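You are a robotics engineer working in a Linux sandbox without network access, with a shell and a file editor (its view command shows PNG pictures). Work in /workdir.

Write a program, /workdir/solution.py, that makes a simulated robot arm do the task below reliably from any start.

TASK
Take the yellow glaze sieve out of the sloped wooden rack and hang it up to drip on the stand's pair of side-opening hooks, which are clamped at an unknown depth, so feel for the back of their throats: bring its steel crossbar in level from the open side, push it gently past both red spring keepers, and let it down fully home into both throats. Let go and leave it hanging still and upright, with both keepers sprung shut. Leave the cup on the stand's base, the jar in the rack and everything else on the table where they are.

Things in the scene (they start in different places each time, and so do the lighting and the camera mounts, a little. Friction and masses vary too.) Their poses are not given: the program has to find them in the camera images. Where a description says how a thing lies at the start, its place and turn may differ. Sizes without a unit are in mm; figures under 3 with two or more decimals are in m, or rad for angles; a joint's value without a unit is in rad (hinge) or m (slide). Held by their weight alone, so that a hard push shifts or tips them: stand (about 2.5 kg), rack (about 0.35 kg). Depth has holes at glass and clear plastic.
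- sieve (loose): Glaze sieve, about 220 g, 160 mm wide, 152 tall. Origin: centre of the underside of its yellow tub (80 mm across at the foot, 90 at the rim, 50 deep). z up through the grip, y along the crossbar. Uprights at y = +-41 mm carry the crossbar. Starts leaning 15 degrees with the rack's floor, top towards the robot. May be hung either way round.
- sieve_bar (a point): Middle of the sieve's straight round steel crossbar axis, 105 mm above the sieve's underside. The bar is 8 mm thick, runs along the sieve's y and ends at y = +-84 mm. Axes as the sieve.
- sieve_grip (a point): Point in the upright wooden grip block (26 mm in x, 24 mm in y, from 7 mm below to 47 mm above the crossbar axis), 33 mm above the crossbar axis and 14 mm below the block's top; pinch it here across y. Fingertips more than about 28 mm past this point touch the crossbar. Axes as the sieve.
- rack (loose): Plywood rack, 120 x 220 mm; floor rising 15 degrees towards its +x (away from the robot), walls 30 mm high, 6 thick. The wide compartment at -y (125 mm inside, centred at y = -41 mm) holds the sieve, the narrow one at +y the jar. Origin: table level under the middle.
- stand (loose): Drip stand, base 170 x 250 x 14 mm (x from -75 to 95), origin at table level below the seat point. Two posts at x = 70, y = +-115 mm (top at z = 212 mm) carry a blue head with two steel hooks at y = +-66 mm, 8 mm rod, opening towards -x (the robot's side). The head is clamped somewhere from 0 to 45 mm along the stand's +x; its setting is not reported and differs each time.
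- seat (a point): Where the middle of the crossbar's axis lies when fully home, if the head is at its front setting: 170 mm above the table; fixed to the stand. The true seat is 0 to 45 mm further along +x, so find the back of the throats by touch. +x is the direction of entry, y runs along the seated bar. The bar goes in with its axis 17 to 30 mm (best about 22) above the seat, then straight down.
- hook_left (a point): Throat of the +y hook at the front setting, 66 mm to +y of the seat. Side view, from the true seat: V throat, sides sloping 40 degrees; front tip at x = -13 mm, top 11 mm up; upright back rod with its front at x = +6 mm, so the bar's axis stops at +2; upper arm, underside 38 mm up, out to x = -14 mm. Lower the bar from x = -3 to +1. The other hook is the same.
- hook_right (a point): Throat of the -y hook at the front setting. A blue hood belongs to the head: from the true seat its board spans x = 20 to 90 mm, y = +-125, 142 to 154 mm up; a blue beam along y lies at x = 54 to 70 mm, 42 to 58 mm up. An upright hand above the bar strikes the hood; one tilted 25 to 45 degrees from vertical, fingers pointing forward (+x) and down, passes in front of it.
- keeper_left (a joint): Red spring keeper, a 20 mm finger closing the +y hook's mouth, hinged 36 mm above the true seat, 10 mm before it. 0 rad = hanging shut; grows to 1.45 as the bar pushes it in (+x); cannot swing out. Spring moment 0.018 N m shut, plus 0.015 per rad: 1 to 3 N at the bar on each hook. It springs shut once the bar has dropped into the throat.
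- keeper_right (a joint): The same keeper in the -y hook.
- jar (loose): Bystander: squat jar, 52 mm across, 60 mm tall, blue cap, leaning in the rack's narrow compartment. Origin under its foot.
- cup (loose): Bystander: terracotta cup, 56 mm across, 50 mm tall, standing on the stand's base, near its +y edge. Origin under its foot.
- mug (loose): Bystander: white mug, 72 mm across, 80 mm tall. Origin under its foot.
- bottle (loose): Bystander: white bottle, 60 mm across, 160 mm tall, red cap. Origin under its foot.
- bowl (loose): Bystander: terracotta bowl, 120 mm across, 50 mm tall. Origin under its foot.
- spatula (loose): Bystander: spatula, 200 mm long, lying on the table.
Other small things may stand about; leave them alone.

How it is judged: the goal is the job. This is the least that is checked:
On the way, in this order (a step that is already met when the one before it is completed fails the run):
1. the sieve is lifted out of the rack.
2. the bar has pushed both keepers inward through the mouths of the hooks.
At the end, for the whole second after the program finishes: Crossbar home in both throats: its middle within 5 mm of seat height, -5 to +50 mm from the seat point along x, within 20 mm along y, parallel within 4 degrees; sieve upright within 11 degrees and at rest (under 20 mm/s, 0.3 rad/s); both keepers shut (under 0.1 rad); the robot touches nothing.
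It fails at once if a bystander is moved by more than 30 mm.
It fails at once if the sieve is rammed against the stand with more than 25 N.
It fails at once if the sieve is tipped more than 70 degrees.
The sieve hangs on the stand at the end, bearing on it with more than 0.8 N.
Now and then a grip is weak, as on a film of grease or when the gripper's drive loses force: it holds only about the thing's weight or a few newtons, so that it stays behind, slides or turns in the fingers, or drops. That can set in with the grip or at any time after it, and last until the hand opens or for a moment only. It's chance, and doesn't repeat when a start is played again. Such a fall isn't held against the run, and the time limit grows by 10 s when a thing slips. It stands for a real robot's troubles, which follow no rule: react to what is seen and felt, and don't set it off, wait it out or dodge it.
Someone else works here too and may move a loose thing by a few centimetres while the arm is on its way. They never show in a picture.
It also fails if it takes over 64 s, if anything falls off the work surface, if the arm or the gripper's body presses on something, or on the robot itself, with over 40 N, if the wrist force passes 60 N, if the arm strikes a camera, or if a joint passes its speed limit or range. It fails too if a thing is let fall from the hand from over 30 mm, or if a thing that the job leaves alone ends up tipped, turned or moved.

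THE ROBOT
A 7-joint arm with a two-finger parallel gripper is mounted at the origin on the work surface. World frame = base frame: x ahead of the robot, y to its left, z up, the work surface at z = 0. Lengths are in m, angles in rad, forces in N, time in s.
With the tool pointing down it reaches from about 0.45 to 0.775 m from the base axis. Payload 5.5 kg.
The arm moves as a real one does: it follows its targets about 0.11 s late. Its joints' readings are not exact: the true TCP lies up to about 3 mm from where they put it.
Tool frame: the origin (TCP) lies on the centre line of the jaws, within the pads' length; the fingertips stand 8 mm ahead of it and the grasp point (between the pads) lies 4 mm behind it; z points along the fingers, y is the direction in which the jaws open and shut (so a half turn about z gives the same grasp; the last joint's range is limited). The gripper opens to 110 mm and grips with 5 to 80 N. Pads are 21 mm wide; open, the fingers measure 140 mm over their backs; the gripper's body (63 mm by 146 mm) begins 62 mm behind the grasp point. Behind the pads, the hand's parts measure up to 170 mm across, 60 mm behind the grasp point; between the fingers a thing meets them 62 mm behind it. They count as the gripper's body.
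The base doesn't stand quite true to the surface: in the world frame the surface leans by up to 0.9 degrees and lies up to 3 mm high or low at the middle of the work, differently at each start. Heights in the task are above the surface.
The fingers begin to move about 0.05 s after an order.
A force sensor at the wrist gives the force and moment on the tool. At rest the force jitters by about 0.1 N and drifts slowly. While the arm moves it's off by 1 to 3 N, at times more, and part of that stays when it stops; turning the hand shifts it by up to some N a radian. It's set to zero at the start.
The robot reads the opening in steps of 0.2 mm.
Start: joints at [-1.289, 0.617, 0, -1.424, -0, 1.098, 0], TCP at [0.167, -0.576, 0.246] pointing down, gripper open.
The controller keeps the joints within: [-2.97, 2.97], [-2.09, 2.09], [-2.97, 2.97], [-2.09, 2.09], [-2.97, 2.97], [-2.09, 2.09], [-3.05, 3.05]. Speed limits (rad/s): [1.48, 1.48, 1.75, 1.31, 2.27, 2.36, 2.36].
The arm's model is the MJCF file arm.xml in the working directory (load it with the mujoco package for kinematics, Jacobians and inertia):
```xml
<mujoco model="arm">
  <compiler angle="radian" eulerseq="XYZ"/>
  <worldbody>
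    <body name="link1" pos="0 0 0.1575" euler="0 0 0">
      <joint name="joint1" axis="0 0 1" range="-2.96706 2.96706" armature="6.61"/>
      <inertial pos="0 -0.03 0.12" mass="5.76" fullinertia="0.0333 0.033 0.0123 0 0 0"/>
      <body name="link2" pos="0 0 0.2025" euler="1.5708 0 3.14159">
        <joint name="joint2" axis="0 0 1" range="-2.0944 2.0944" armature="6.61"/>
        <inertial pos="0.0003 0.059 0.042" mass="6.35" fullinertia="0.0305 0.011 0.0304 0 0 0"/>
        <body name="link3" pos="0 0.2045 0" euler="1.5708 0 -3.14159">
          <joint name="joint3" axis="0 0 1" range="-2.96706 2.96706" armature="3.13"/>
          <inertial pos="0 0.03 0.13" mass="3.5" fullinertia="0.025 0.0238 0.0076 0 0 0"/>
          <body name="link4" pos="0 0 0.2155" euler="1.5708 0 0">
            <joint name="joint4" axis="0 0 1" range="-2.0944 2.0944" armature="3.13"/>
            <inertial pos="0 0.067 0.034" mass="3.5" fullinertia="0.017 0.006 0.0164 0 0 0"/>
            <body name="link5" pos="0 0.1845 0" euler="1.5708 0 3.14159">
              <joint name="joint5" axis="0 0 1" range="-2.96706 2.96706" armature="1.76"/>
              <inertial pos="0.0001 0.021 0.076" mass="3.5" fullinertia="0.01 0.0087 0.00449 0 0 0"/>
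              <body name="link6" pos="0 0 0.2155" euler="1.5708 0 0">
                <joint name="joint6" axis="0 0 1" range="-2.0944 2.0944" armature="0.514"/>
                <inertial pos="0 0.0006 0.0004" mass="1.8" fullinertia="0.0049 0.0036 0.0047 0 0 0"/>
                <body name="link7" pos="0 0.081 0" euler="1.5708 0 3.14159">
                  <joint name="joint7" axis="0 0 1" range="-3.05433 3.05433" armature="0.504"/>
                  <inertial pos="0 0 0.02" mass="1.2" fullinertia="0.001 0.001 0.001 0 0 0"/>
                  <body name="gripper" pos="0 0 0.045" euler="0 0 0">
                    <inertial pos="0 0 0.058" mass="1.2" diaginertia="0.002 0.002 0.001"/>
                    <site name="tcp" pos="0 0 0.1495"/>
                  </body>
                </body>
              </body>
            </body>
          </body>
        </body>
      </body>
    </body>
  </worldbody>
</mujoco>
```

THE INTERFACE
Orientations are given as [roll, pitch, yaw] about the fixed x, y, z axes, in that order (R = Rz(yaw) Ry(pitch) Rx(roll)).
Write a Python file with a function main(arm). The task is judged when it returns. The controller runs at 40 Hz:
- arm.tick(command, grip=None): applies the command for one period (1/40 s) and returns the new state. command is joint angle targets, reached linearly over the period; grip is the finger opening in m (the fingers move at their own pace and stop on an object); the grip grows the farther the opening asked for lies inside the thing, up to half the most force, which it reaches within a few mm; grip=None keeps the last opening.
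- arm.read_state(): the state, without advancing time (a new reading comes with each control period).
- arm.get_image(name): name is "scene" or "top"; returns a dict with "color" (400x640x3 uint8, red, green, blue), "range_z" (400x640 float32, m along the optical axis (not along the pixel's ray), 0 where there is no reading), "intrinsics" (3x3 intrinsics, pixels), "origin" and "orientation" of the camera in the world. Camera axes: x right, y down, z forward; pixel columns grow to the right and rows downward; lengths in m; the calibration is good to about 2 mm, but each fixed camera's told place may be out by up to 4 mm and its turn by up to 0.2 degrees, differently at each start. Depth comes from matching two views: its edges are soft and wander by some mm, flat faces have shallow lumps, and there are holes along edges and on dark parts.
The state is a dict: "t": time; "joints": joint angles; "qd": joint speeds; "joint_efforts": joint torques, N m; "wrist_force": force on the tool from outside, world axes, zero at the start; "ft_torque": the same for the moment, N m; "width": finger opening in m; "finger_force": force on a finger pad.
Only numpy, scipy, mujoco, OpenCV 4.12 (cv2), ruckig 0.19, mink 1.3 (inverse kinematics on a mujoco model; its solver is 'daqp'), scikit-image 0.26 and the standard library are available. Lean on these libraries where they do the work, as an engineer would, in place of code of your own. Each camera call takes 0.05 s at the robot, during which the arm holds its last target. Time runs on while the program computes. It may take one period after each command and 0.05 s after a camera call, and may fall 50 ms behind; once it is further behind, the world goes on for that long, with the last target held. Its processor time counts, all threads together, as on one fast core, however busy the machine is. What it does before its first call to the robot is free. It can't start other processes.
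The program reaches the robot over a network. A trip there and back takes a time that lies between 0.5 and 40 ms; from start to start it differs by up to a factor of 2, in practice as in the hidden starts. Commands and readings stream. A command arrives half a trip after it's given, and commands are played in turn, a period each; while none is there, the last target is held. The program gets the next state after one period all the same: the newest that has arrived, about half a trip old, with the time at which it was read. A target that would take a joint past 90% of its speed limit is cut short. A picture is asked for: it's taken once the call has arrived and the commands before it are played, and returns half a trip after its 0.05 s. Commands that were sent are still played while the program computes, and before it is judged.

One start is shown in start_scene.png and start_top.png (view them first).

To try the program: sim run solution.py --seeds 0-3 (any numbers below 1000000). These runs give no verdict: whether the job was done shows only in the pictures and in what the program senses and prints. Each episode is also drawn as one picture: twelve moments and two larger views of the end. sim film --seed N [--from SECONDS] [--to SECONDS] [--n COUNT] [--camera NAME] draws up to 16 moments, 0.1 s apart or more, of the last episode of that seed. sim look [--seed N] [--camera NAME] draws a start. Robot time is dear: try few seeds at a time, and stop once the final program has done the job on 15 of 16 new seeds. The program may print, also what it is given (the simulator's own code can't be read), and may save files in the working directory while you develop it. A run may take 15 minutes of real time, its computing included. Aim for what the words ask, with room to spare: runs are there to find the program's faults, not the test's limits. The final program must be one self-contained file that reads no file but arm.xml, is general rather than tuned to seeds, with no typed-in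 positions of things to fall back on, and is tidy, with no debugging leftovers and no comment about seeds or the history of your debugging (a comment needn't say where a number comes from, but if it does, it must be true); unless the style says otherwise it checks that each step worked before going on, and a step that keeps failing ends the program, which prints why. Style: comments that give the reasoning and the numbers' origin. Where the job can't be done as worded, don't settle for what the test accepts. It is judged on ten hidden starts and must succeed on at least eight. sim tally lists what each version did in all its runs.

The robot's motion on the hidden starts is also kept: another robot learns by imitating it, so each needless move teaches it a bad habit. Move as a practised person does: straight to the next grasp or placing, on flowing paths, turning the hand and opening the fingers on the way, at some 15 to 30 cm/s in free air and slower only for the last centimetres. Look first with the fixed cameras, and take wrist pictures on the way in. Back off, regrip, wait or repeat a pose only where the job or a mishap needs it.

View /workdir/start_scene.png

View /workdir/start_top.png

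```bash
cd /workdir; ls -la; sim --help; sim run --help; sim look --help; sim film --help; nproc; python -c "import matplotlib; print(matplotlib.__version__)"
```

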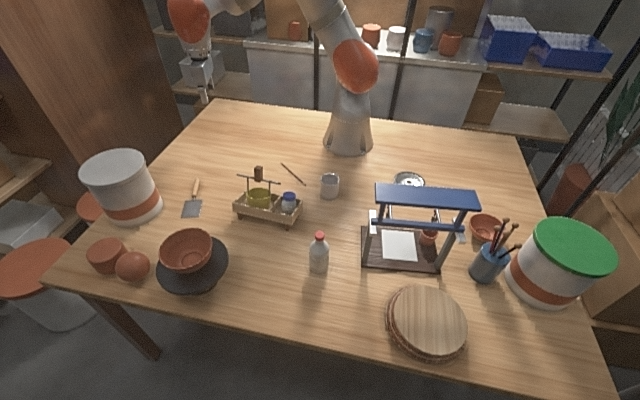

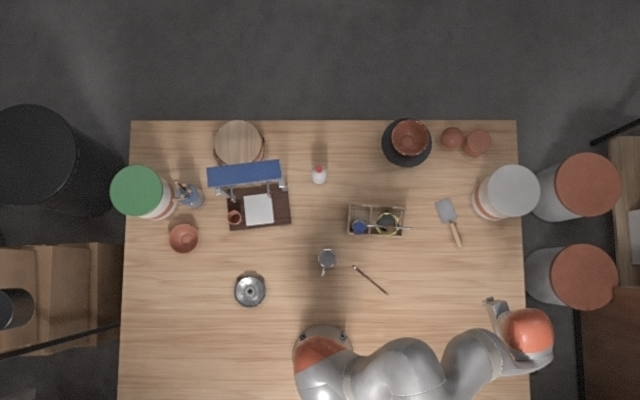

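```text
total 712
drwxr-xr-x  3 agent agent   4096 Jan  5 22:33 .
drwxr-xr-x 23 root  root    4096 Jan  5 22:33 ..
-rw-r--r--  1 agent agent   2241 Jan  1  1970 arm.xml
drwxr-xr-x  2 agent agent   4096 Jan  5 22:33 pics
-rw-r--r--  1 agent agent 388057 Jan  1  1970 start_scene.png
-rw-r--r--  1 agent agent 321777 Jan  1  1970 start_top.png
usage: sim [-h] {run,look,film,tally} ...

positional arguments:
  {run,look,film,tally}

options:
  -h, --help            show this help message and exit
usage: sim run [-h] [--seeds SEEDS] [--film] program

positional arguments:
  program

options:
  -h, --help     show this help message and exit
  --seeds SEEDS
  --film
usage: sim look [-h] [--seed SEED] [--camera CAMERA]

options:
  -h, --help       show this help message and exit
  --seed SEED
  --camera CAMERA
usage: sim film [-h] [--seed SEED] [--from START] [--to STOP] [--n N]
                [--camera CAMERA]

options:
  -h, --help       show this help message and exit
  --seed SEED
  --from START
  --to STOP
  --n N
  --camera CAMERA
4
Traceback (most recent call last):
  File "<string>", line 1, in <module>
    import matplotlib; print(matplotlib.__version__)
    ^^^^^^^^^^^^^^^^^
ModuleNotFoundError: No module named 'matplotlib'
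```

```bash
cd /workdir; mkdir -p data; cat > grab.py <<'E'
import numpy as np, pickle, hashlib
def main(arm):
    s=arm.read_state(); d={'s':s}
    for n in ('scene','top'):
        d[n]=[arm.get_image(n) for _ in range(3)]
    h=hashlib.md5(d['top'][0]['color'].tobytes()).hexdigest()[:6]
    pickle.dump(d,open(f'data/g_{h}.pkl','wb'))
    print(h,arm.read_state())
    for n in ('scene','top'): print(n,d[n][0]['intrinsics'].tolist(),d[n][0]['origin'],d[n][0]['orientation'])
E
time sim run grab.py --seeds 0-7; ls data pics
```

```text
seed 0: ran (1.62 s)
  peaks (forces smoothed over 0.04 s; joint_speed as a share of its limit): {'wrist_N': 0.03, 'joint_speed': 0.0}
  printed:
    a20d73 {'t': 0.3167, 'joints': array([-1.28900275e+00,  6.17299830e-01,  1.15021186e-06, -1.42440167e+00,
            1.00990344e-07,  1.09830120e+00,  5.45565709e-06]), 'qd': array([ 0.00053817,  0.00033708, -0.00014618, -0.00076173, -0.00037906,
           -0.00026842, -0.00041835]), 'joint_efforts': array([-1.06249659e-01, -5.97592250e+01, -5.34743248e-01,  2.48392402e+01,
           -6.48197010e-01, -2.22527595e-02,  1.15881656e-02]), 'wrist_force': array([-0.03785944, -0.05947216,  0.0171272 ]), 'ft_torque': array([0.00077534, 0.00884257, 0.0012517 ]), 'finger_force': 0.0, 'width': 0.110442}
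    scene [[312.70518937346293, 0.0, 319.33122198208935], [0.0, 312.70518937346293, 202.04464636588645], [0.0, 0.0, 1.0]] [1.24898063 0.12301043 0.87518146] [-2.37720389 -0.01371847  1.75552944]
    top [[464.34267156387375, 0.0, 318.8044825070859], [0.0, 464.34267156387375, 212.75518694480408], [0.0, 0.0, 1.0]] [ 0.32976042 -0.0241092   1.84083725] [-3.00691038  0.00753821 -1.57670421]
seed 1: ran (1.61 s)
  peaks (forces smoothed over 0.04 s; joint_speed as a share of its limit): {'wrist_N': 0.03, 'joint_speed': 0.0}
  printed:
    789d6d {'t': 0.3083, 'joints': array([-1.28900372e+00,  6.17297441e-01,  7.53542384e-07, -1.42439886e+00,
           -1.07360692e-06,  1.09829651e+00, -2.26994466e-06]), 'qd': array([-1.93608591e-04,  2.91964879e-04,  4.18427385e-05,  1.99386760e-04,
           -4.51202008e-04,  2.29449493e-04, -3.47838315e-04]), 'joint_efforts': array([ 7.43861513e-01, -5.99294749e+01, -1.20239648e-01,  2.47510434e+01,
           -6.02273455e-01, -5.27000705e-03,  6.85331485e-03]), 'wrist_force': array([ 0.03247618,  0.10840442, -0.02989552]), 'ft_torque': array([ 1.12936163e-03,  4.24725006e-03, -8.27996548e-05]), 'finger_force': 0.0, 'width': 0.110442}
    scene [[312.70518937346293, 0.0, 319.33122198208935], [0.0, 312.70518937346293, 202.04464636588645], [0.0, 0.0, 1.0]] [1.26098771 0.10899729 0.82621792] [-2.34342627 -0.00753665  1.71217272]
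    top [[464.34267156387375, 0.0, 318.8044825070859], [0.0, 464.34267156387375, 212.75518694480408], [0.0, 0.0, 1.0]] [0.33738867 0.00260892 1.86358062] [-3.01351721e+00  2.62554962e-03 -1.59091107e+00]
seed 2: ran (1.61 s)
  peaks (forces smoothed over 0.04 s; joint_speed as a share of its limit): {'wrist_N': 0.03, 'joint_speed': 0.0}
  printed:
    05dea1 {'t': 0.3083, 'joints': array([-1.28899531e+00,  6.17294209e-01,  4.08693033e-07, -1.42440677e+00,
            3.75008186e-06,  1.09829888e+00, -9.77551047e-07]), 'qd': array([-9.22956668e-05, -4.24326766e-04,  2.23597178e-04,  5.59285812e-04,
            7.67520551e-05,  6.16418928e-04,  1.31752138e-04]), 'joint_efforts': array([-3.11926143e-01, -5.97104547e+01, -6.30362329e-01,  2.48567247e+01,
           -6.62156895e-01, -3.13000432e-02, -1.53334047e-03]), 'wrist_force': array([ 0.02882239,  0.07691046, -0.10802713]), 'ft_torque': array([0.0021784 , 0.00842895, 0.00502782]), 'finger_force': 0.0, 'width': 0.110442}
    scene [[312.70518937346293, 0.0, 319.33122198208935], [0.0, 312.70518937346293, 202.04464636588645], [0.0, 0.0, 1.0]] [1.26642257 0.12590114 0.86202461] [-2.36921612  0.00720478  1.75851866]
    top [[464.34267156387375, 0.0, 318.8044825070859], [0.0, 464.34267156387375, 212.75518694480408], [0.0, 0.0, 1.0]] [ 3.19005968e-01 -4.04848063e-04  1.86285063e+00] [-3.00091212 -0.00867496 -1.55598947]
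seed 3: ran (1.61 s)
  peaks (forces smoothed over 0.04 s; joint_speed as a share of its limit): {'wrist_N': 0.03, 'joint_speed': 0.0}
  printed:
    0473a6 {'t': 0.3083, 'joints': array([-1.28899992e+00,  6.17303490e-01,  2.94648720e-07, -1.42440228e+00,
           -3.95078954e-07,  1.09830109e+00, -3.63658541e-07]), 'qd': array([-0.00049809,  0.00010948, -0.00078849, -0.00104632,  0.00025326,
           -0.00042175, -0.00044568]), 'joint_efforts': array([-9.09583632e-01, -6.00230450e+01, -9.31820899e-01,  2.47162412e+01,
           -6.92688084e-01,  4.91744668e-03,  7.03256971e-03]), 'wrist_force': array([0.06339606, 0.09673178, 0.00246149]), 'ft_torque': array([-0.00015273, -0.0016616 , -0.00101166]), 'finger_force': 0.0, 'width': 0.110442}
    scene [[312.70518937346293, 0.0, 319.33122198208935], [0.0, 312.70518937346293, 202.04464636588645], [0.0, 0.0, 1.0]] [1.25439618 0.11523325 0.8691987 ] [-2.38372113  0.00379134  1.74613639]
    top [[464.34267156387375, 0.0, 318.8044825070859], [0.0, 464.34267156387375, 212.75518694480408], [0.0, 0.0, 1.0]] [ 0.30945087 -0.00597771  1.85949513] [-3.0089285   0.00802717 -1.54750311]
seed 4: ran (1.62 s)
  peaks (forces smoothed over 0.04 s; joint_speed as a share of its limit): {'wrist_N': 0.03, 'joint_speed': 0.0}
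  printed:
    2ba8ea {'t': 0.3167, 'joints': array([-1.28899777e+00,  6.17303507e-01, -4.23585981e-06, -1.42440678e+00,
           -4.10875631e-06,  1.09830165e+00, -6.33642046e-07]), 'qd': array([ 7.36368040e-04, -4.02988138e-04,  3.57705617e-05, -4.50710172e-04,
            4.71194308e-04, -1.20979181e-03, -5.71854801e-04]), 'joint_efforts': array([ 5.72992765e-01, -6.00299396e+01, -2.08444028e-01,  2.47131157e+01,
           -6.10934860e-01,  7.59087581e-03,  4.79119367e-03]), 'wrist_force': array([0.0276841 , 0.01308242, 0.11930109]), 'ft_torque': array([-0.00315682, -0.00730995, -0.00110881]), 'finger_force': 0.0, 'width': 0.110442}
    scene [[312.70518937346293, 0.0, 319.33122198208935], [0.0, 312.70518937346293, 202.04464636588645], [0.0, 0.0, 1.0]] [1.27260862 0.14692427 0.85473128] [-2.33475453  0.00749758  1.73594448]
    top [[464.34267156387375, 0.0, 318.8044825070859], [0.0, 464.34267156387375, 212.75518694480408], [0.0, 0.0, 1.0]] [ 0.331355   -0.00679319  1.87018629] [-3.00820411  0.00578359 -1.55759564]
seed 5: ran (1.61 s)
  peaks (forces smoothed over 0.04 s; joint_speed as a share of its limit): {'wrist_N': 0.03, 'joint_speed': 0.0}
  printed:
    1f3200 {'t': 0.3083, 'joints': array([-1.28899573e+00,  6.17299171e-01,  7.51531631e-06, -1.42439814e+00,
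           -2.71561181e-06,  1.09830059e+00, -5.65573378e-06]), 'qd': array([-5.99308841e-04, -9.03788231e-05,  6.50309947e-04, -8.77010533e-04,
           -9.64872800e-04, -2.99295574e-04, -1.54602613e-04]), 'joint_efforts': array([-1.73005178e-01, -5.96062915e+01, -5.62728927e-01,  2.49042846e+01,
           -6.47971587e-01, -4.22685745e-02,  6.09986753e-03]), 'wrist_force': array([-0.05396288, -0.03939373, -0.06154964]), 'ft_torque': array([-0.00290511, -0.00122088, -0.00530977]), 'finger_force': 0.0, 'width': 0.110442}
    scene [[312.70518937346293, 0.0, 319.33122198208935], [0.0, 312.70518937346293, 202.04464636588645], [0.0, 0.0, 1.0]] [1.25436233 0.10577911 0.8587076 ] [-2.37113454 -0.02849199  1.76228198]
    top [[464.34267156387375, 0.0, 318.8044825070859], [0.0, 464.34267156387375, 212.75518694480408], [0.0, 0.0, 1.0]] [ 0.32367879 -0.01029779  1.85145371] [-3.01024851e+00  2.30304655e-03 -1.58557818e+00]
seed 6: ran (1.62 s)
  peaks (forces smoothed over 0.04 s; joint_speed as a share of its limit): {'wrist_N': 0.02, 'joint_speed': 0.0}
  printed:
    489c9f {'t': 0.3167, 'joints': array([-1.28900227e+00,  6.17297518e-01,  2.62001747e-06, -1.42439966e+00,
           -5.72033983e-07,  1.09830192e+00, -4.86158300e-07]), 'qd': array([-3.75882268e-04,  1.75950399e-04, -2.68776516e-04,  9.57552189e-05,
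           -2.09673207e-04, -9.41459254e-05, -4.05553992e-04]), 'joint_efforts': array([ 5.84688409e-01, -5.98402520e+01, -1.89351544e-01,  2.48011606e+01,
           -6.12355477e-01, -2.10754474e-02,  4.73051700e-03]), 'wrist_force': array([-0.00915661, -0.05993482, -0.05697632]), 'ft_torque': array([ 0.00184613, -0.00202582,  0.00709529]), 'finger_force': 0.0, 'width': 0.110442}
    scene [[312.70518937346293, 0.0, 319.33122198208935], [0.0, 312.70518937346293, 202.04464636588645], [0.0, 0.0, 1.0]] [1.25916148 0.12057987 0.85968865] [-2.36197882 -0.00578681  1.72984177]
    top [[464.34267156387375, 0.0, 318.8044825070859], [0.0, 464.34267156387375, 212.75518694480408], [0.0, 0.0, 1.0]] [ 0.37104662 -0.01776389  1.8576255 ] [-3.02846569e+00 -1.67831629e-04 -1.55888850e+00]
seed 7: ran (1.62 s)
  peaks (forces smoothed over 0.04 s; joint_speed as a share of its limit): {'wrist_N': 0.03, 'joint_speed': 0.0}
  printed:
    6df23b {'t': 0.3167, 'joints': array([-1.28900411e+00,  6.17301245e-01,  6.16683849e-06, -1.42439727e+00,
           -9.35157737e-07,  1.09829861e+00,  1.91226213e-06]), 'qd': array([ 0.00017403, -0.00016194,  0.00034809,  0.0001577 , -0.00010871,
            0.00018342, -0.0002888 ]), 'joint_efforts': array([-5.95321111e-01, -5.96931518e+01, -7.62780662e-01,  2.48677244e+01,
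           -6.76776758e-01, -2.37604145e-02,  3.69718509e-03]), 'wrist_force': array([0.04485165, 0.05560886, 0.10818392]), 'ft_torque': array([-0.00316175,  0.0021821 ,  0.00061292]), 'finger_force': 0.0, 'width': 0.110442}
    scene [[312.70518937346293, 0.0, 319.33122198208935], [0.0, 312.70518937346293, 202.04464636588645], [0.0, 0.0, 1.0]] [1.23763743 0.10127279 0.84138178] [-2.36994225  0.00801297  1.73021797]
    top [[464.34267156387375, 0.0, 318.8044825070859], [0.0, 464.34267156387375, 212.75518694480408], [0.0, 0.0, 1.0]] [ 0.29859296 -0.02975195  1.84382839] [-2.99116956  0.01884877 -1.54197373]
8 run
data:
g_0473a6.pkl
g_05dea1.pkl
g_1f3200.pkl
g_2ba8ea.pkl
g_489c9f.pkl
g_6df23b.pkl
g_789d6d.pkl
g_a20d73.pkl

pics:

real	0m12.695s
user	0m0.032s
sys	0m0.008s
```

```bash
cd /workdir; i=0; for h in a20d73 789d6d 05dea1 0473a6 2ba8ea 1f3200 489c9f 6df23b; do mv data/g_$h.pkl data/s$i.pkl; i=$((i+1)); done
cat > u.py <<'E'
import numpy as np, pickle, cv2
from scipy.spatial.transform import Rotation as Rot
def load(i): return pickle.load(open(f'data/s{i}.pkl','rb'))
def cloud(im):
    K=im['intrinsics']; R=Rot.from_euler('xyz',im['orientation']).as_matrix()
    v,u=np.mgrid[:400,:640]; z=im['range_z']
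    P=np.stack([(u-K[0,2])/K[0,0]*z,(v-K[1,2])/K[1,1]*z,z],-1)
    return P@R.T+im['origin']
def proj(im,P):
    K=im['intrinsics']; R=Rot.from_euler('xyz',im['orientation']).as_matrix()
    c=(np.asarray(P)-im['origin'])@R
    return (c@K.T)[...,:2]/c[...,2:]
def save(n,a): cv2.imwrite(n,np.ascontiguousarray(a[...,::-1]))
E
python - <<'E'
from u import *
T=[];S=[]
for i in range(8):
    d=load(i); T.append(d['top'][0]['color'][100:340,120:540]); S.append(d['scene'][0]['color'][100:340,120:540])
save('pics/tops.png',np.vstack([np.hstack(T[:4]),np.hstack(S[:4]),np.hstack(T[4:]),np.hstack(S[4:])]))
d=load(0)
rows=[]
for n,boxes in (('scene',[(220,145,100),(350,165,140)]),('top',[(335,180,85),(195,145,105)])):
  r=[]
  for x,y,w in boxes:
    im=d[n][0];P=cloud(im)
    z=cv2.applyColorMap(np.clip(P[...,2]/.35*255,0,255).astype('uint8'),cv2.COLORMAP_TURBO)[...,::-1].copy(); z[im['range_z']==0]=0
    r+=[cv2.resize(im['color'][y:y+w,x:x+w],(480,480),interpolation=cv2.INTER_CUBIC),cv2.resize(z[y:y+w,x:x+w],(480,480),interpolation=0)]
  rows.append(np.hstack(r))
save('pics/z.png',np.vstack(rows))
for n in('scene','top'):
    a,b=d[n][0],d[n][1]; m=(a['range_z']>0)&(b['range_z']>0); m[:150]=0;m[300:]=0;m[:,:200]=0;m[:,450:]=0
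    print(np.percentile(abs(a['range_z']-b['range_z'])[m],[50,90]),np.std(a['color'].astype(float)-b['color']))
E
```

View /workdir/pics/tops.png

View /workdir/pics/z.png

```text
[0.00239098 0.00679088] 3.5523101759244637
[0.00496197 0.01246712] 2.321223864928372
```

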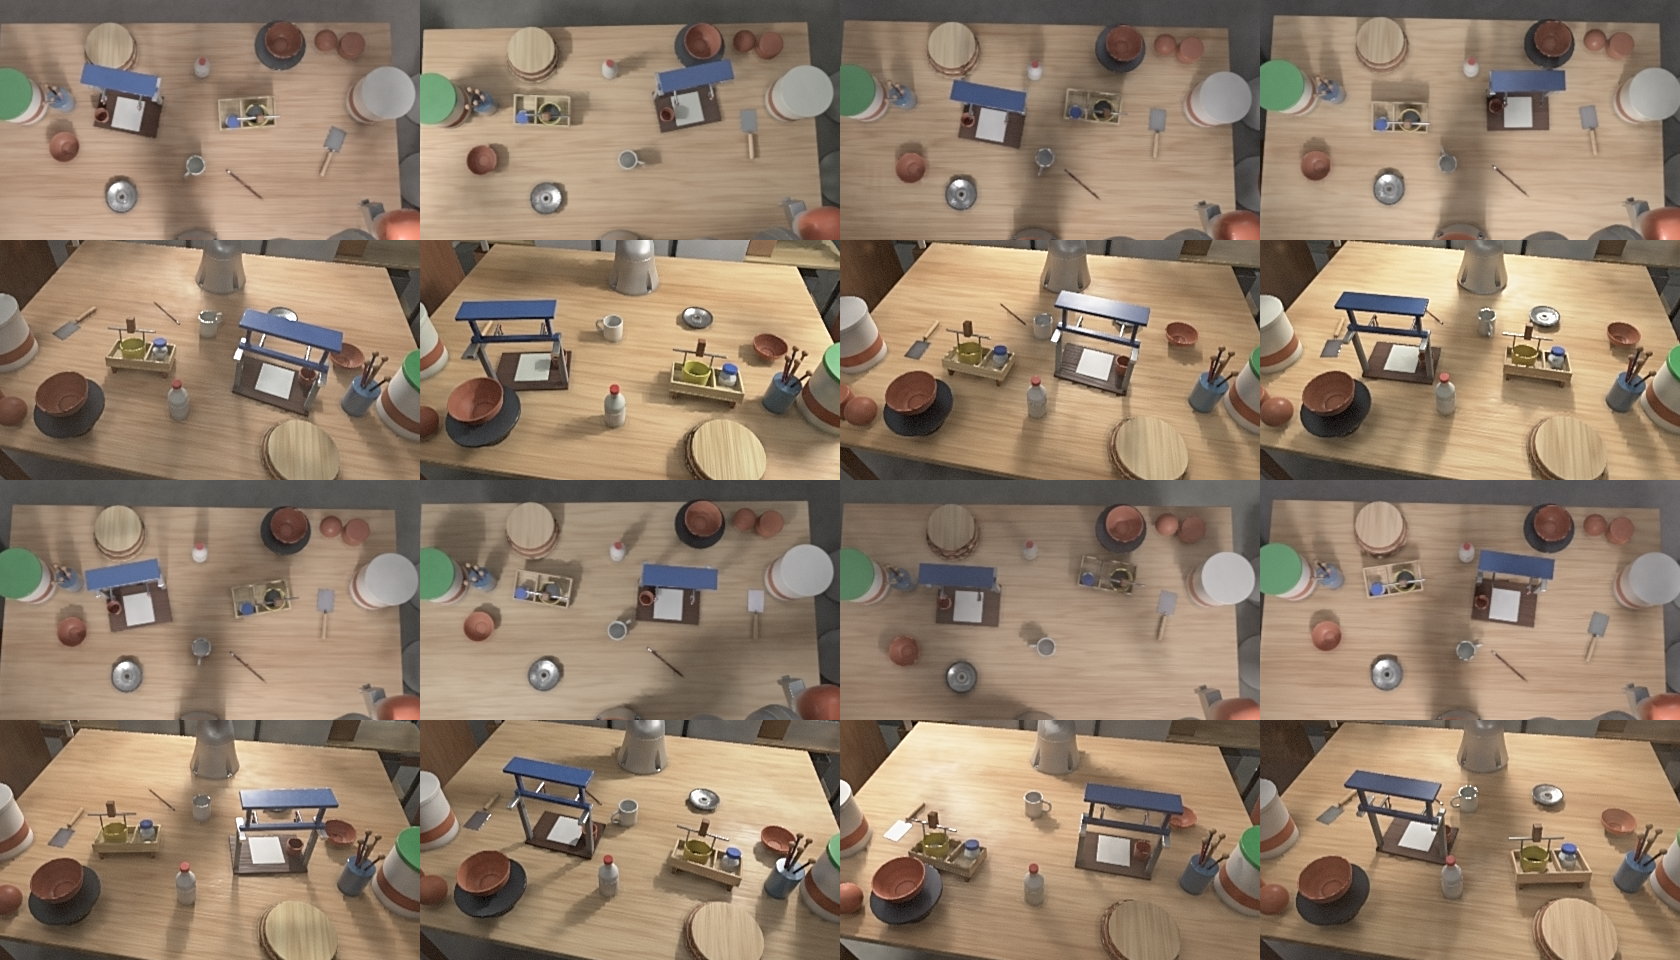

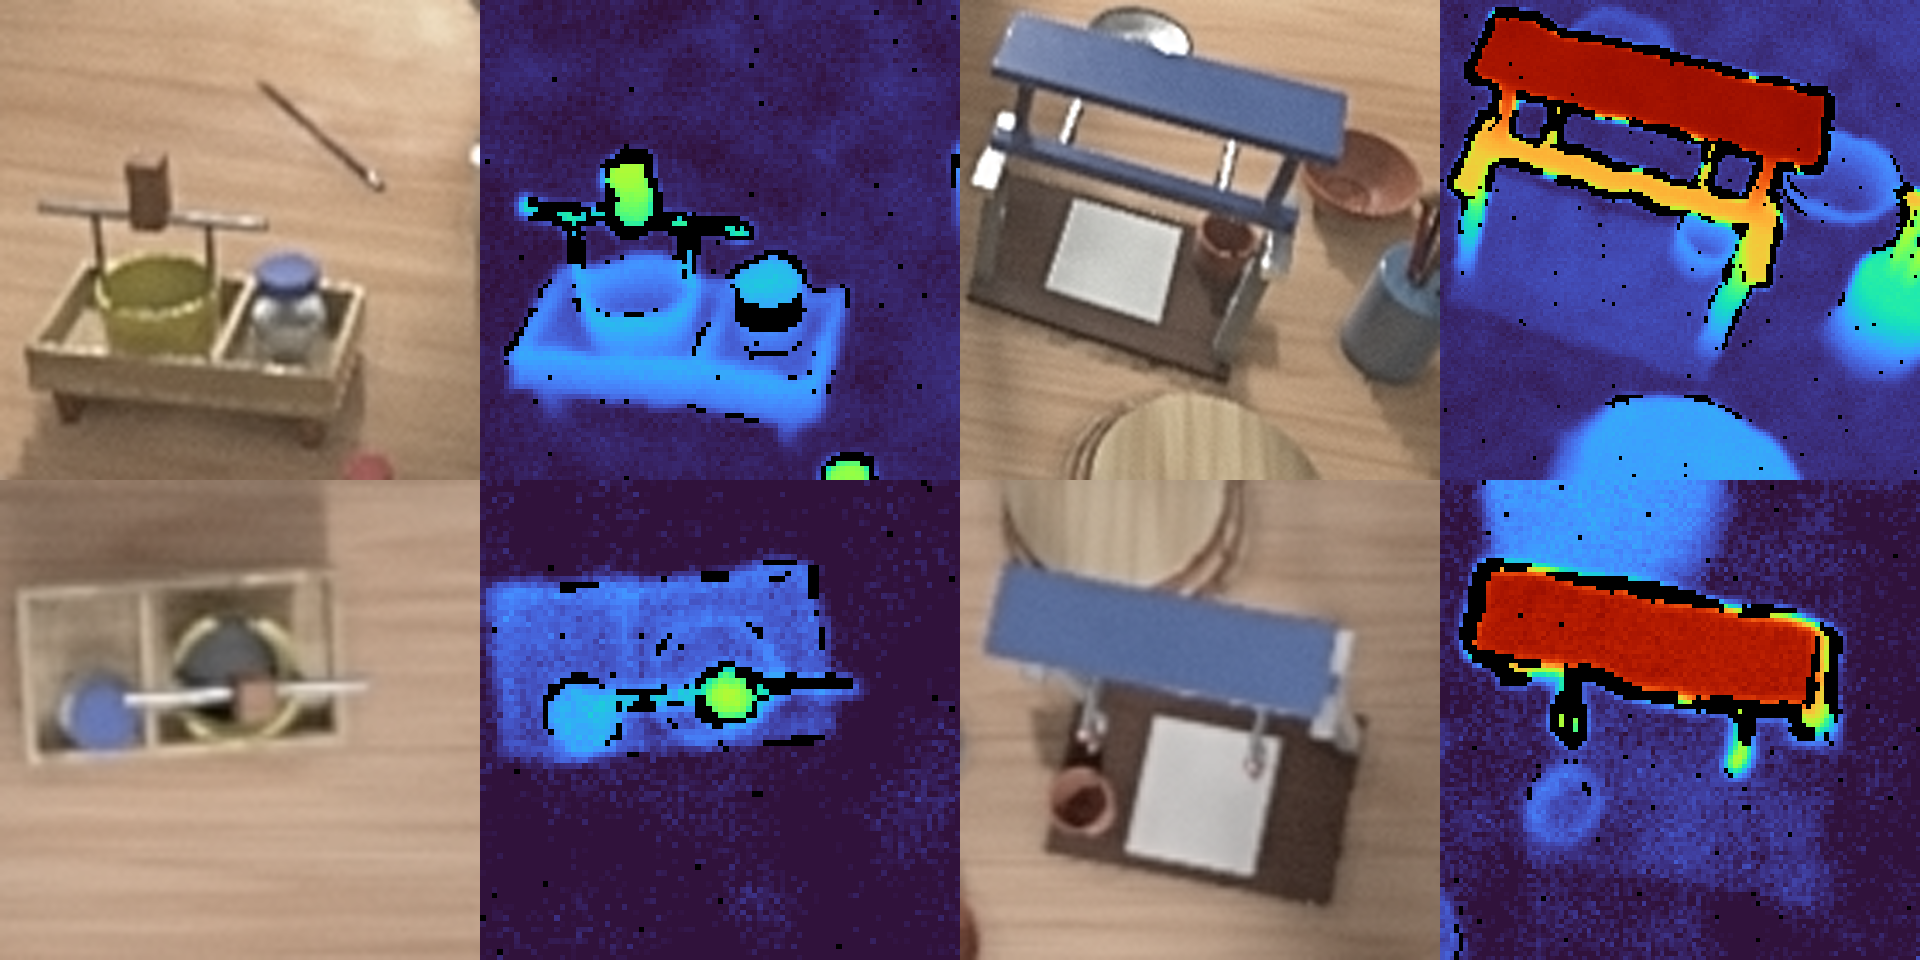

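```bash
cd /workdir; python - <<'E'
from u import *
np.set_printoptions(precision=1,suppress=True,linewidth=200)
tiles=[];res=[]
for i in range(8):
  d=load(i);col=[]
  for n in('scene','top'):
    im=d[n][0];P=cloud(im);ok=im['range_z']>0
    m=ok&(P[...,0]>.2)&(P[...,0]<.85)&(abs(P[...,1])<.55)
    Q=P[m&(abs(P[...,2])<.025)];A=np.c_[Q[:,0]-.6,Q[:,1],np.ones(len(Q))];k=np.ones(len(Q),bool)
    for _ in range(5):
        c=np.linalg.lstsq(A[k],Q[k,2],rcond=None)[0];r=Q[:,2]-A@c;k=abs(r)<2.5*r[k].std()
    H=P[...,2]-(c[0]*(P[...,0]-.6)+c[1]*P[...,1]+c[2])
    if i<2: res.append(cv2.applyColorMap(np.clip(cv2.GaussianBlur(np.where(ok,H,0),(0,0),1.5)/.02*255+128,0,255).astype('uint8'),cv2.COLORMAP_TURBO)[...,::-1])
    hm=cv2.erode((m&(abs(H-.324)<.015)).astype('uint8'),np.ones((3,3)))>0
    b=(m&(H>.135)&(H<.2)).astype('uint8');N,L=cv2.connectedComponents(b)
    hsv=cv2.cvtColor(im['color'],cv2.COLOR_RGB2HSV)
    if n=='scene':
        y=m&(hsv[...,0]>=24)&(hsv[...,0]<38)&(hsv[...,1]>130)&(H>.015); tub=np.median(P[y],0)
    bm=m&(H>.15)&(np.linalg.norm(P[...,:2]-tub[:2],axis=-1)<.07)
    print(i,n[:3],'tilt',np.degrees(c[:2]).round(2).tolist(),'z',round(c[2]*1e3,1),'sd',round(r[k].std()*1e3,1),'hood',P[hm].mean(0)*1e3,round(H[hm].mean()*1e3,1),'tub',tub*1e3,'blk',P[bm].mean(0)*1e3,round(np.percentile(H[bm],80)*1e3,1))
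    u,v=proj(im,tub+[-.01,0,.04]).astype(int)
    col.append(cv2.resize(im['color'][v-40:v+40,u-40:u+40],(400,400),interpolation=cv2.INTER_CUBIC))
  tiles.append(np.vstack(col))
save('pics/z.png',np.vstack([np.hstack(tiles[:4]),np.hstack(tiles[4:])]))
save('pics/r.png',np.vstack([np.hstack(res[:2]),np.hstack(res[2:])]))
E
```

View /workdir/pics/z.png

View /workdir/pics/r.png

```text
0 sce tilt [-0.24, 0.65] z 9.0 sd 2.2 hood [649.8 248.1 334.6] 322.9 tub [ 533.6 -253.9   59.7] blk [ 539.4 -231.1  170.4] 170.6
0 top tilt [0.14, 0.59] z 1.3 sd 6.1 hood [648.6 247.5 327. ] 323.1 tub [ 533.6 -253.9   59.7] blk [ 537.2 -229.4  166.6] 176.9
1 sce tilt [-0.67, 0.08] z -5.9 sd 2.1 hood [ 661.9 -270.   317.4] 324.4 tub [553.  272.   49.8] blk [560.5 263.1 160.8] 174.8
1 top tilt [-0.6, 0.16] z 6.8 sd 6.1 hood [ 656.  -258.9  325.1] 319.6 tub [553.  272.   49.8] blk [549.  274.2 173.8] 175.3
numpy/_core/fromnumeric.py:3860: RuntimeWarning: Mean of empty slice.
  return _methods._mean(a, axis=axis, dtype=dtype,
numpy/_core/_methods.py:136: RuntimeWarning: invalid value encountered in divide
  ret = um.true_divide(
<stdin>:20: RuntimeWarning: Mean of empty slice.
Traceback (most recent call last):
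  File "<stdin>", line 20, in <module>
IndexError: index -1 is out of bounds for axis 0 with size 0
```

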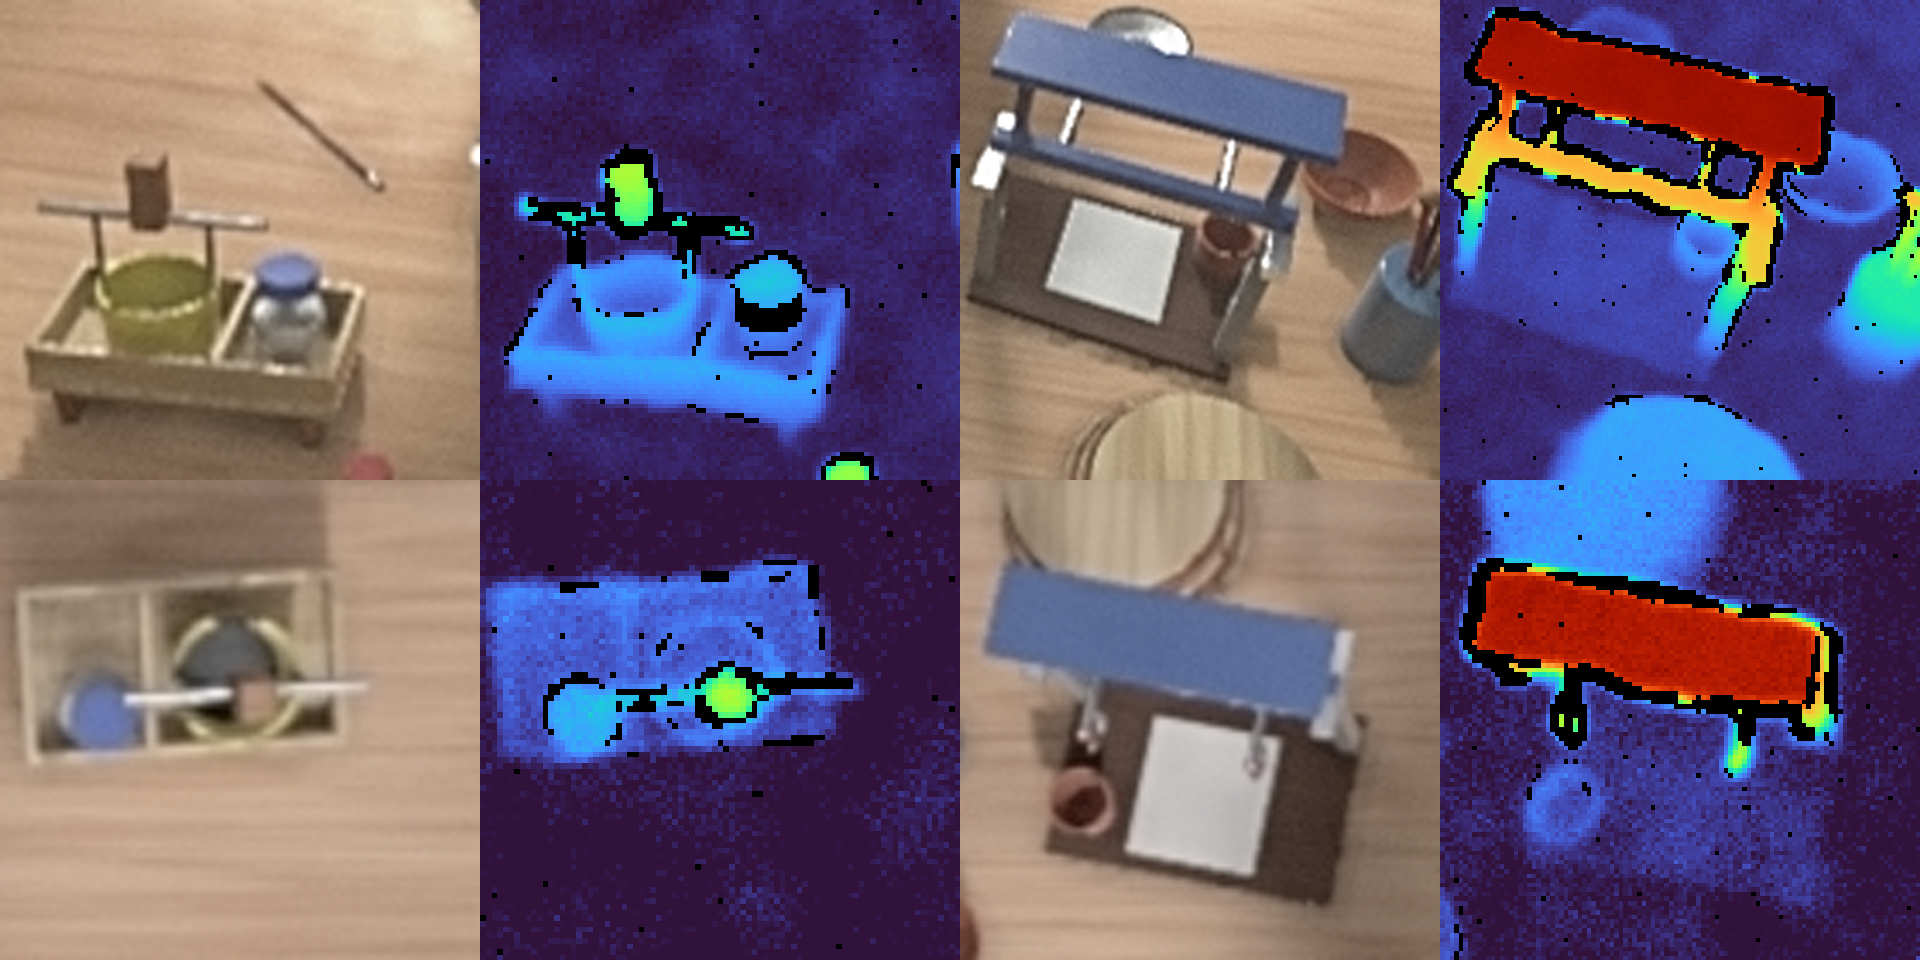

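```text
The path /workdir/pics/r.png does not exist. Please provide a valid path.
```

```bash
cd /workdir; python - <<'E'
from u import *
np.set_printoptions(precision=1,suppress=True,linewidth=200)
tiles=[];res=[]
for i in range(8):
  d=load(i);col=[]
  for n in('scene','top'):
    im=d[n][0];P=cloud(im);ok=im['range_z']>0
    m=ok&(P[...,0]>.2)&(P[...,0]<.85)&(abs(P[...,1])<.55)
    Q=P[m&(abs(P[...,2])<.025)];A=np.c_[Q[:,0]-.6,Q[:,1],np.ones(len(Q))];k=np.ones(len(Q),bool)
    for _ in range(5):
        c=np.linalg.lstsq(A[k],Q[k,2],rcond=None)[0];r=Q[:,2]-A@c;k=abs(r)<2.5*r[k].std()
    H=P[...,2]-(c[0]*(P[...,0]-.6)+c[1]*P[...,1]+c[2])
    if i<2: res.append(cv2.applyColorMap(np.clip(cv2.GaussianBlur(np.where(ok,H,0),(0,0),1.5)/.02*255+128,0,255).astype('uint8'),cv2.COLORMAP_TURBO)[...,::-1])
    hm=cv2.erode((m&(abs(H-.324)<.015)).astype('uint8'),np.ones((3,3)))>0
    hsv=cv2.cvtColor(im['color'],cv2.COLOR_RGB2HSV)
    if n=='scene':
        y=m&(hsv[...,0]>=23)&(hsv[...,0]<38)&(hsv[...,1]>130)&(H>.015)
        N,L,st,_=cv2.connectedComponentsWithStats(y.astype('uint8'));y=L==1+st[1:,4].argmax(); tub=np.median(P[y],0); print(y.sum(),np.percentile(hsv[y],[10,50,90],axis=0).T.tolist())
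    bm=m&(H>.14)&(np.linalg.norm(P[...,:2]-tub[:2],axis=-1)<.09)
    if bm.any(): print(i,n[:3],'tilt',np.degrees(c[:2]).round(2).tolist(),'z',round(c[2]*1e3,1),'sd',round(r[k].std()*1e3,1),'hood',P[hm].mean(0)*1e3,round(H[hm].mean()*1e3,1),'tub',tub*1e3,'blk',P[bm].mean(0)*1e3,round(np.percentile(H[bm],80)*1e3,1))
    u,v=proj(im,tub+[-.01,0,.04]).astype(int)
    col.append(cv2.resize(im['color'][v-40:v+40,u-40:u+40],(400,400),interpolation=cv2.INTER_CUBIC))
  tiles.append(np.vstack(col))
save('pics/z.png',np.vstack([np.hstack(tiles[:4]),np.hstack(tiles[4:])]))
save('pics/r.png',np.vstack([np.hstack(res[:2]),np.hstack(res[2:])]))
E
```

View /workdir/pics/z.png

View /workdir/pics/r.png

```text
140 [[23.0, 24.0, 25.0], [132.0, 137.0, 145.0], [106.9, 119.0, 128.0]]
0 sce tilt [-0.24, 0.65] z 9.0 sd 2.2 hood [649.8 248.1 334.6] 322.9 tub [ 531.9 -253.6   60.8] blk [ 540.1 -230.8  165.8] 169.7
0 top tilt [0.14, 0.59] z 1.3 sd 6.1 hood [648.6 247.5 327. ] 323.1 tub [ 531.9 -253.6   60.8] blk [ 537.2 -230.2  161.1] 175.4
260 [[24.0, 26.0, 27.0], [142.0, 160.0, 187.0], [83.0, 119.0, 159.2]]
1 sce tilt [-0.67, 0.08] z -5.9 sd 2.1 hood [ 661.9 -270.   317.4] 324.4 tub [548.1 276.5  42.8] blk [562.  263.  156.2] 173.2
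1 top tilt [-0.6, 0.16] z 6.8 sd 6.1 hood [ 656.  -258.9  325.1] 319.6 tub [548.1 276.5  42.8] blk [549.9 274.3 167.8] 171.5
8 [[23.0, 23.0, 23.0], [151.4, 159.0, 165.6], [93.0, 97.0, 104.3]]
2 sce tilt [0.17, 0.82] z -6.3 sd 2.2 hood [590.3 164.2 320.7] 324.6 tub [ 565.2 -296.2   46. ] blk [ 564.1 -256.7  149.7] 170.2
2 top tilt [0.24, 0.68] z 0.4 sd 6.2 hood [593.2 162.5 325.5] 323.2 tub [ 565.2 -296.2   46. ] blk [ 565.6 -265.1  159. ] 173.0
Traceback (most recent call last):
  File "<stdin>", line 18, in <module>
ValueError: attempt to get argmax of an empty sequence
```

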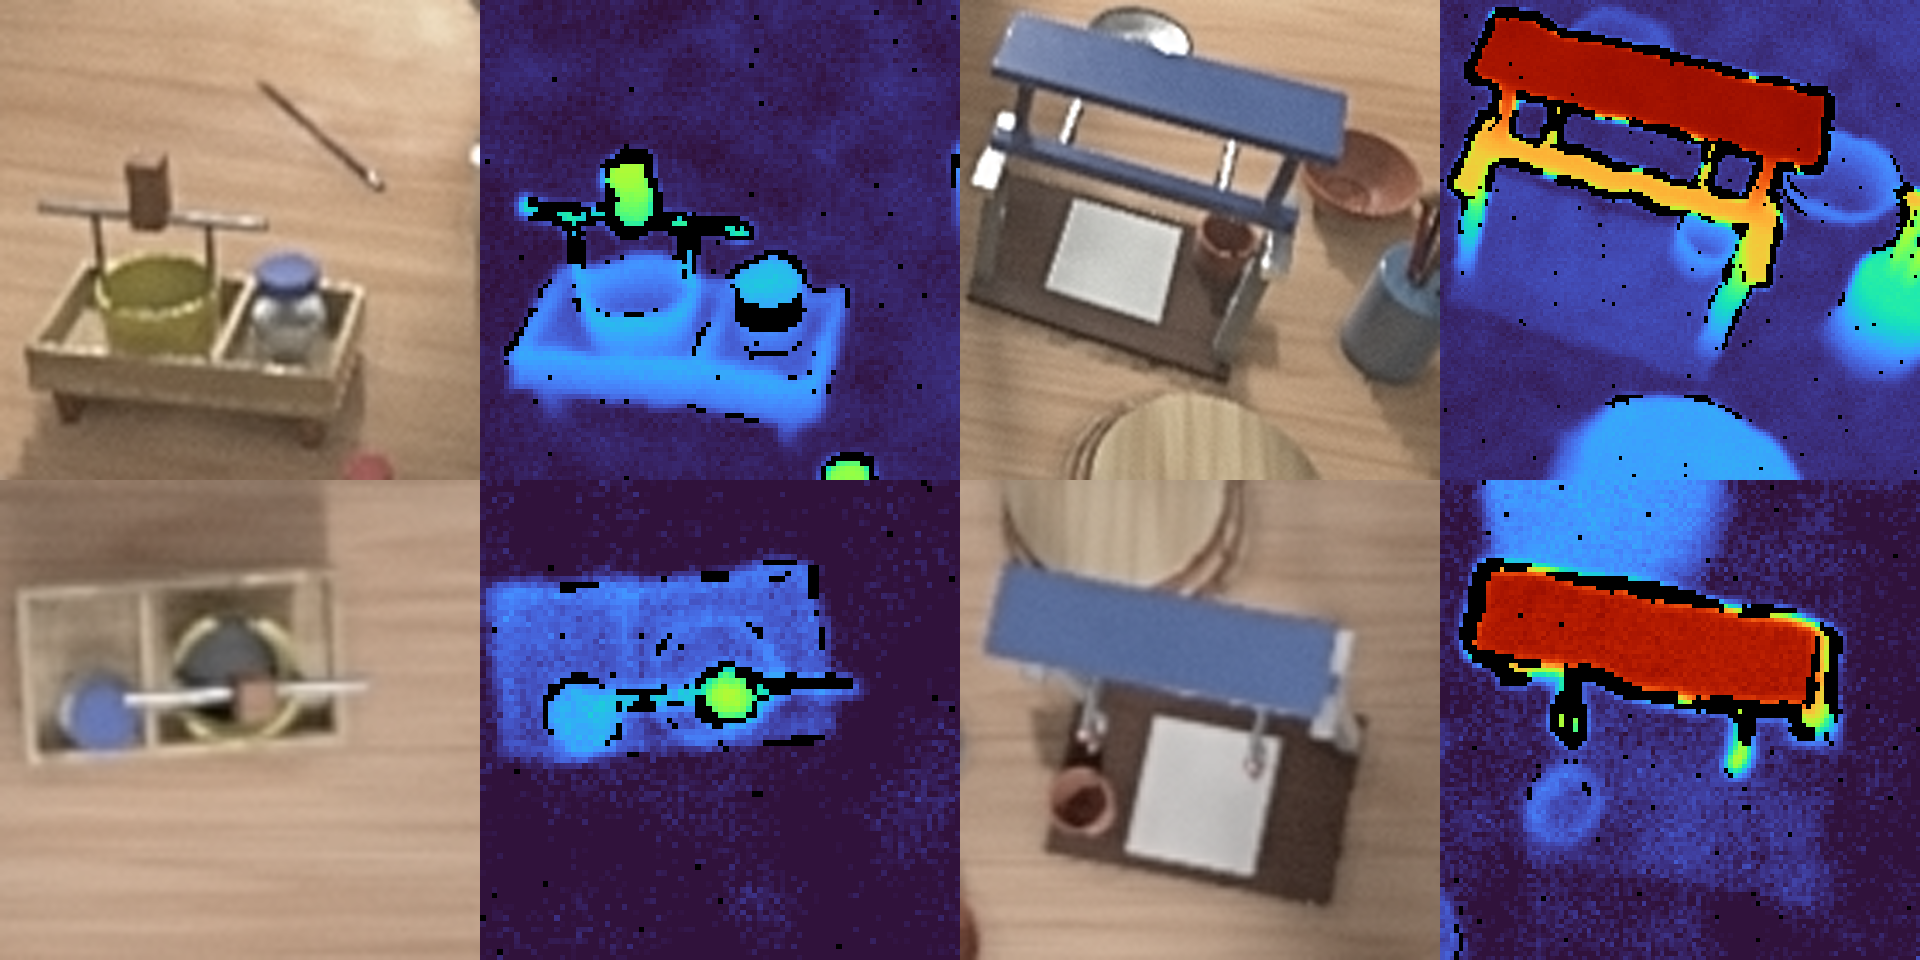

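```text
The path /workdir/pics/r.png does not exist. Please provide a valid path.
```

```bash
cd /workdir; python - <<'E'
from u import *
np.set_printoptions(precision=1,suppress=True,linewidth=200)
tiles=[];res=[];ch=[]
for i in range(8):
  d=load(i);col=[];cc=[]
  for n in('scene','top'):
    im=d[n][0];P=cloud(im);ok=im['range_z']>0
    m=ok&(P[...,0]>.2)&(P[...,0]<.85)&(abs(P[...,1])<.55)
    Q=P[m&(abs(P[...,2])<.025)];A=np.c_[Q[:,0]-.6,Q[:,1],np.ones(len(Q))];k=np.ones(len(Q),bool)
    for _ in range(5):
        c=np.linalg.lstsq(A[k],Q[k,2],rcond=None)[0];r=Q[:,2]-A@c;k=abs(r)<2.5*r[k].std()
    H=P[...,2]-(c[0]*(P[...,0]-.6)+c[1]*P[...,1]+c[2])
    if i<2: res.append(cv2.applyColorMap(np.clip(cv2.GaussianBlur(np.where(ok,H,0),(0,0),1.5)/.02*255+128,0,255).astype('uint8'),cv2.COLORMAP_TURBO)[...,::-1])
    hm=cv2.erode((m&(abs(H-.324)<.015)).astype('uint8'),np.ones((3,3)))>0
    L=np.log(im['color']+4.);L-=np.median(L[m&(abs(H)<.005)],0)
    a=L[...,1]-L[...,0];b=L[...,1]-L[...,2]
    if n=='scene':
        y=m&(a>.05)&(b>.3)&(H>.015)
        N,Lb,st,_=cv2.connectedComponentsWithStats(y.astype('uint8'));y=Lb==1+st[1:,4].argmax(); tub=np.median(P[y],0); print(sorted(st[1:,4].tolist())[-3:],np.percentile(a[y],[10,50,90])*100,np.percentile(b[y],[10,50,90])*100)
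    bm=m&(H>.14)&(np.linalg.norm(P[...,:2]-tub[:2],axis=-1)<.09)
    if bm.any(): print(i,n[:3],'tilt',np.degrees(c[:2]).round(2).tolist(),'z',round(c[2]*1e3,1),'sd',round(r[k].std()*1e3,1),'hood',P[hm].mean(0)*1e3,round(H[hm].mean()*1e3,1),'tub',tub*1e3,'blk',P[bm].mean(0)*1e3,round(np.percentile(H[bm],80)*1e3,1))
    u,v=proj(im,tub+[-.01,0,.04]).astype(int)
    col.append(cv2.resize(im['color'][v-40:v+40,u-40:u+40],(400,400),interpolation=cv2.INTER_CUBIC))
    cc.append(cv2.resize(np.clip(np.stack([128-a*300,128+L[...,1]*80,128-b*200],-1),0,255).astype('uint8')[v-40:v+40,u-40:u+40],(400,400),interpolation=0))
  tiles.append(np.vstack(col));ch.append(np.vstack(cc))
save('pics/z.png',np.vstack([np.hstack(tiles[:4]),np.hstack(tiles[4:])]))
save('pics/c.png',np.vstack([np.hstack(ch[:4]),np.hstack(ch[4:])]))
save('pics/r.png',np.vstack([np.hstack(res[:2]),np.hstack(res[2:])]))
E
```

```text
[1, 30, 159] [5.9 7.1 8. ] [35.8 40.4 46.1]
0 sce tilt [-0.24, 0.65] z 9.0 sd 2.2 hood [649.8 248.1 334.6] 322.9 tub [ 531.5 -248.    55.7] blk [ 540.1 -230.8  165.8] 169.7
0 top tilt [0.14, 0.59] z 1.3 sd 6.1 hood [648.6 247.5 327. ] 323.1 tub [ 531.5 -248.    55.7] blk [ 537.2 -230.2  161.1] 175.4
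[2, 61, 233] [ 6.6  9.1 10.5] [42.3 57.4 78.8]
1 sce tilt [-0.67, 0.08] z -5.9 sd 2.1 hood [ 661.9 -270.   317.4] 324.4 tub [547.8 273.1  43.2] blk [562.  263.  156.2] 173.2
1 top tilt [-0.6, 0.16] z 6.8 sd 6.1 hood [ 656.  -258.9  325.1] 319.6 tub [547.8 273.1  43.2] blk [549.9 274.3 167.8] 171.5
Traceback (most recent call last):
  File "<stdin>", line 19, in <module>
ValueError: attempt to get argmax of an empty sequence
```

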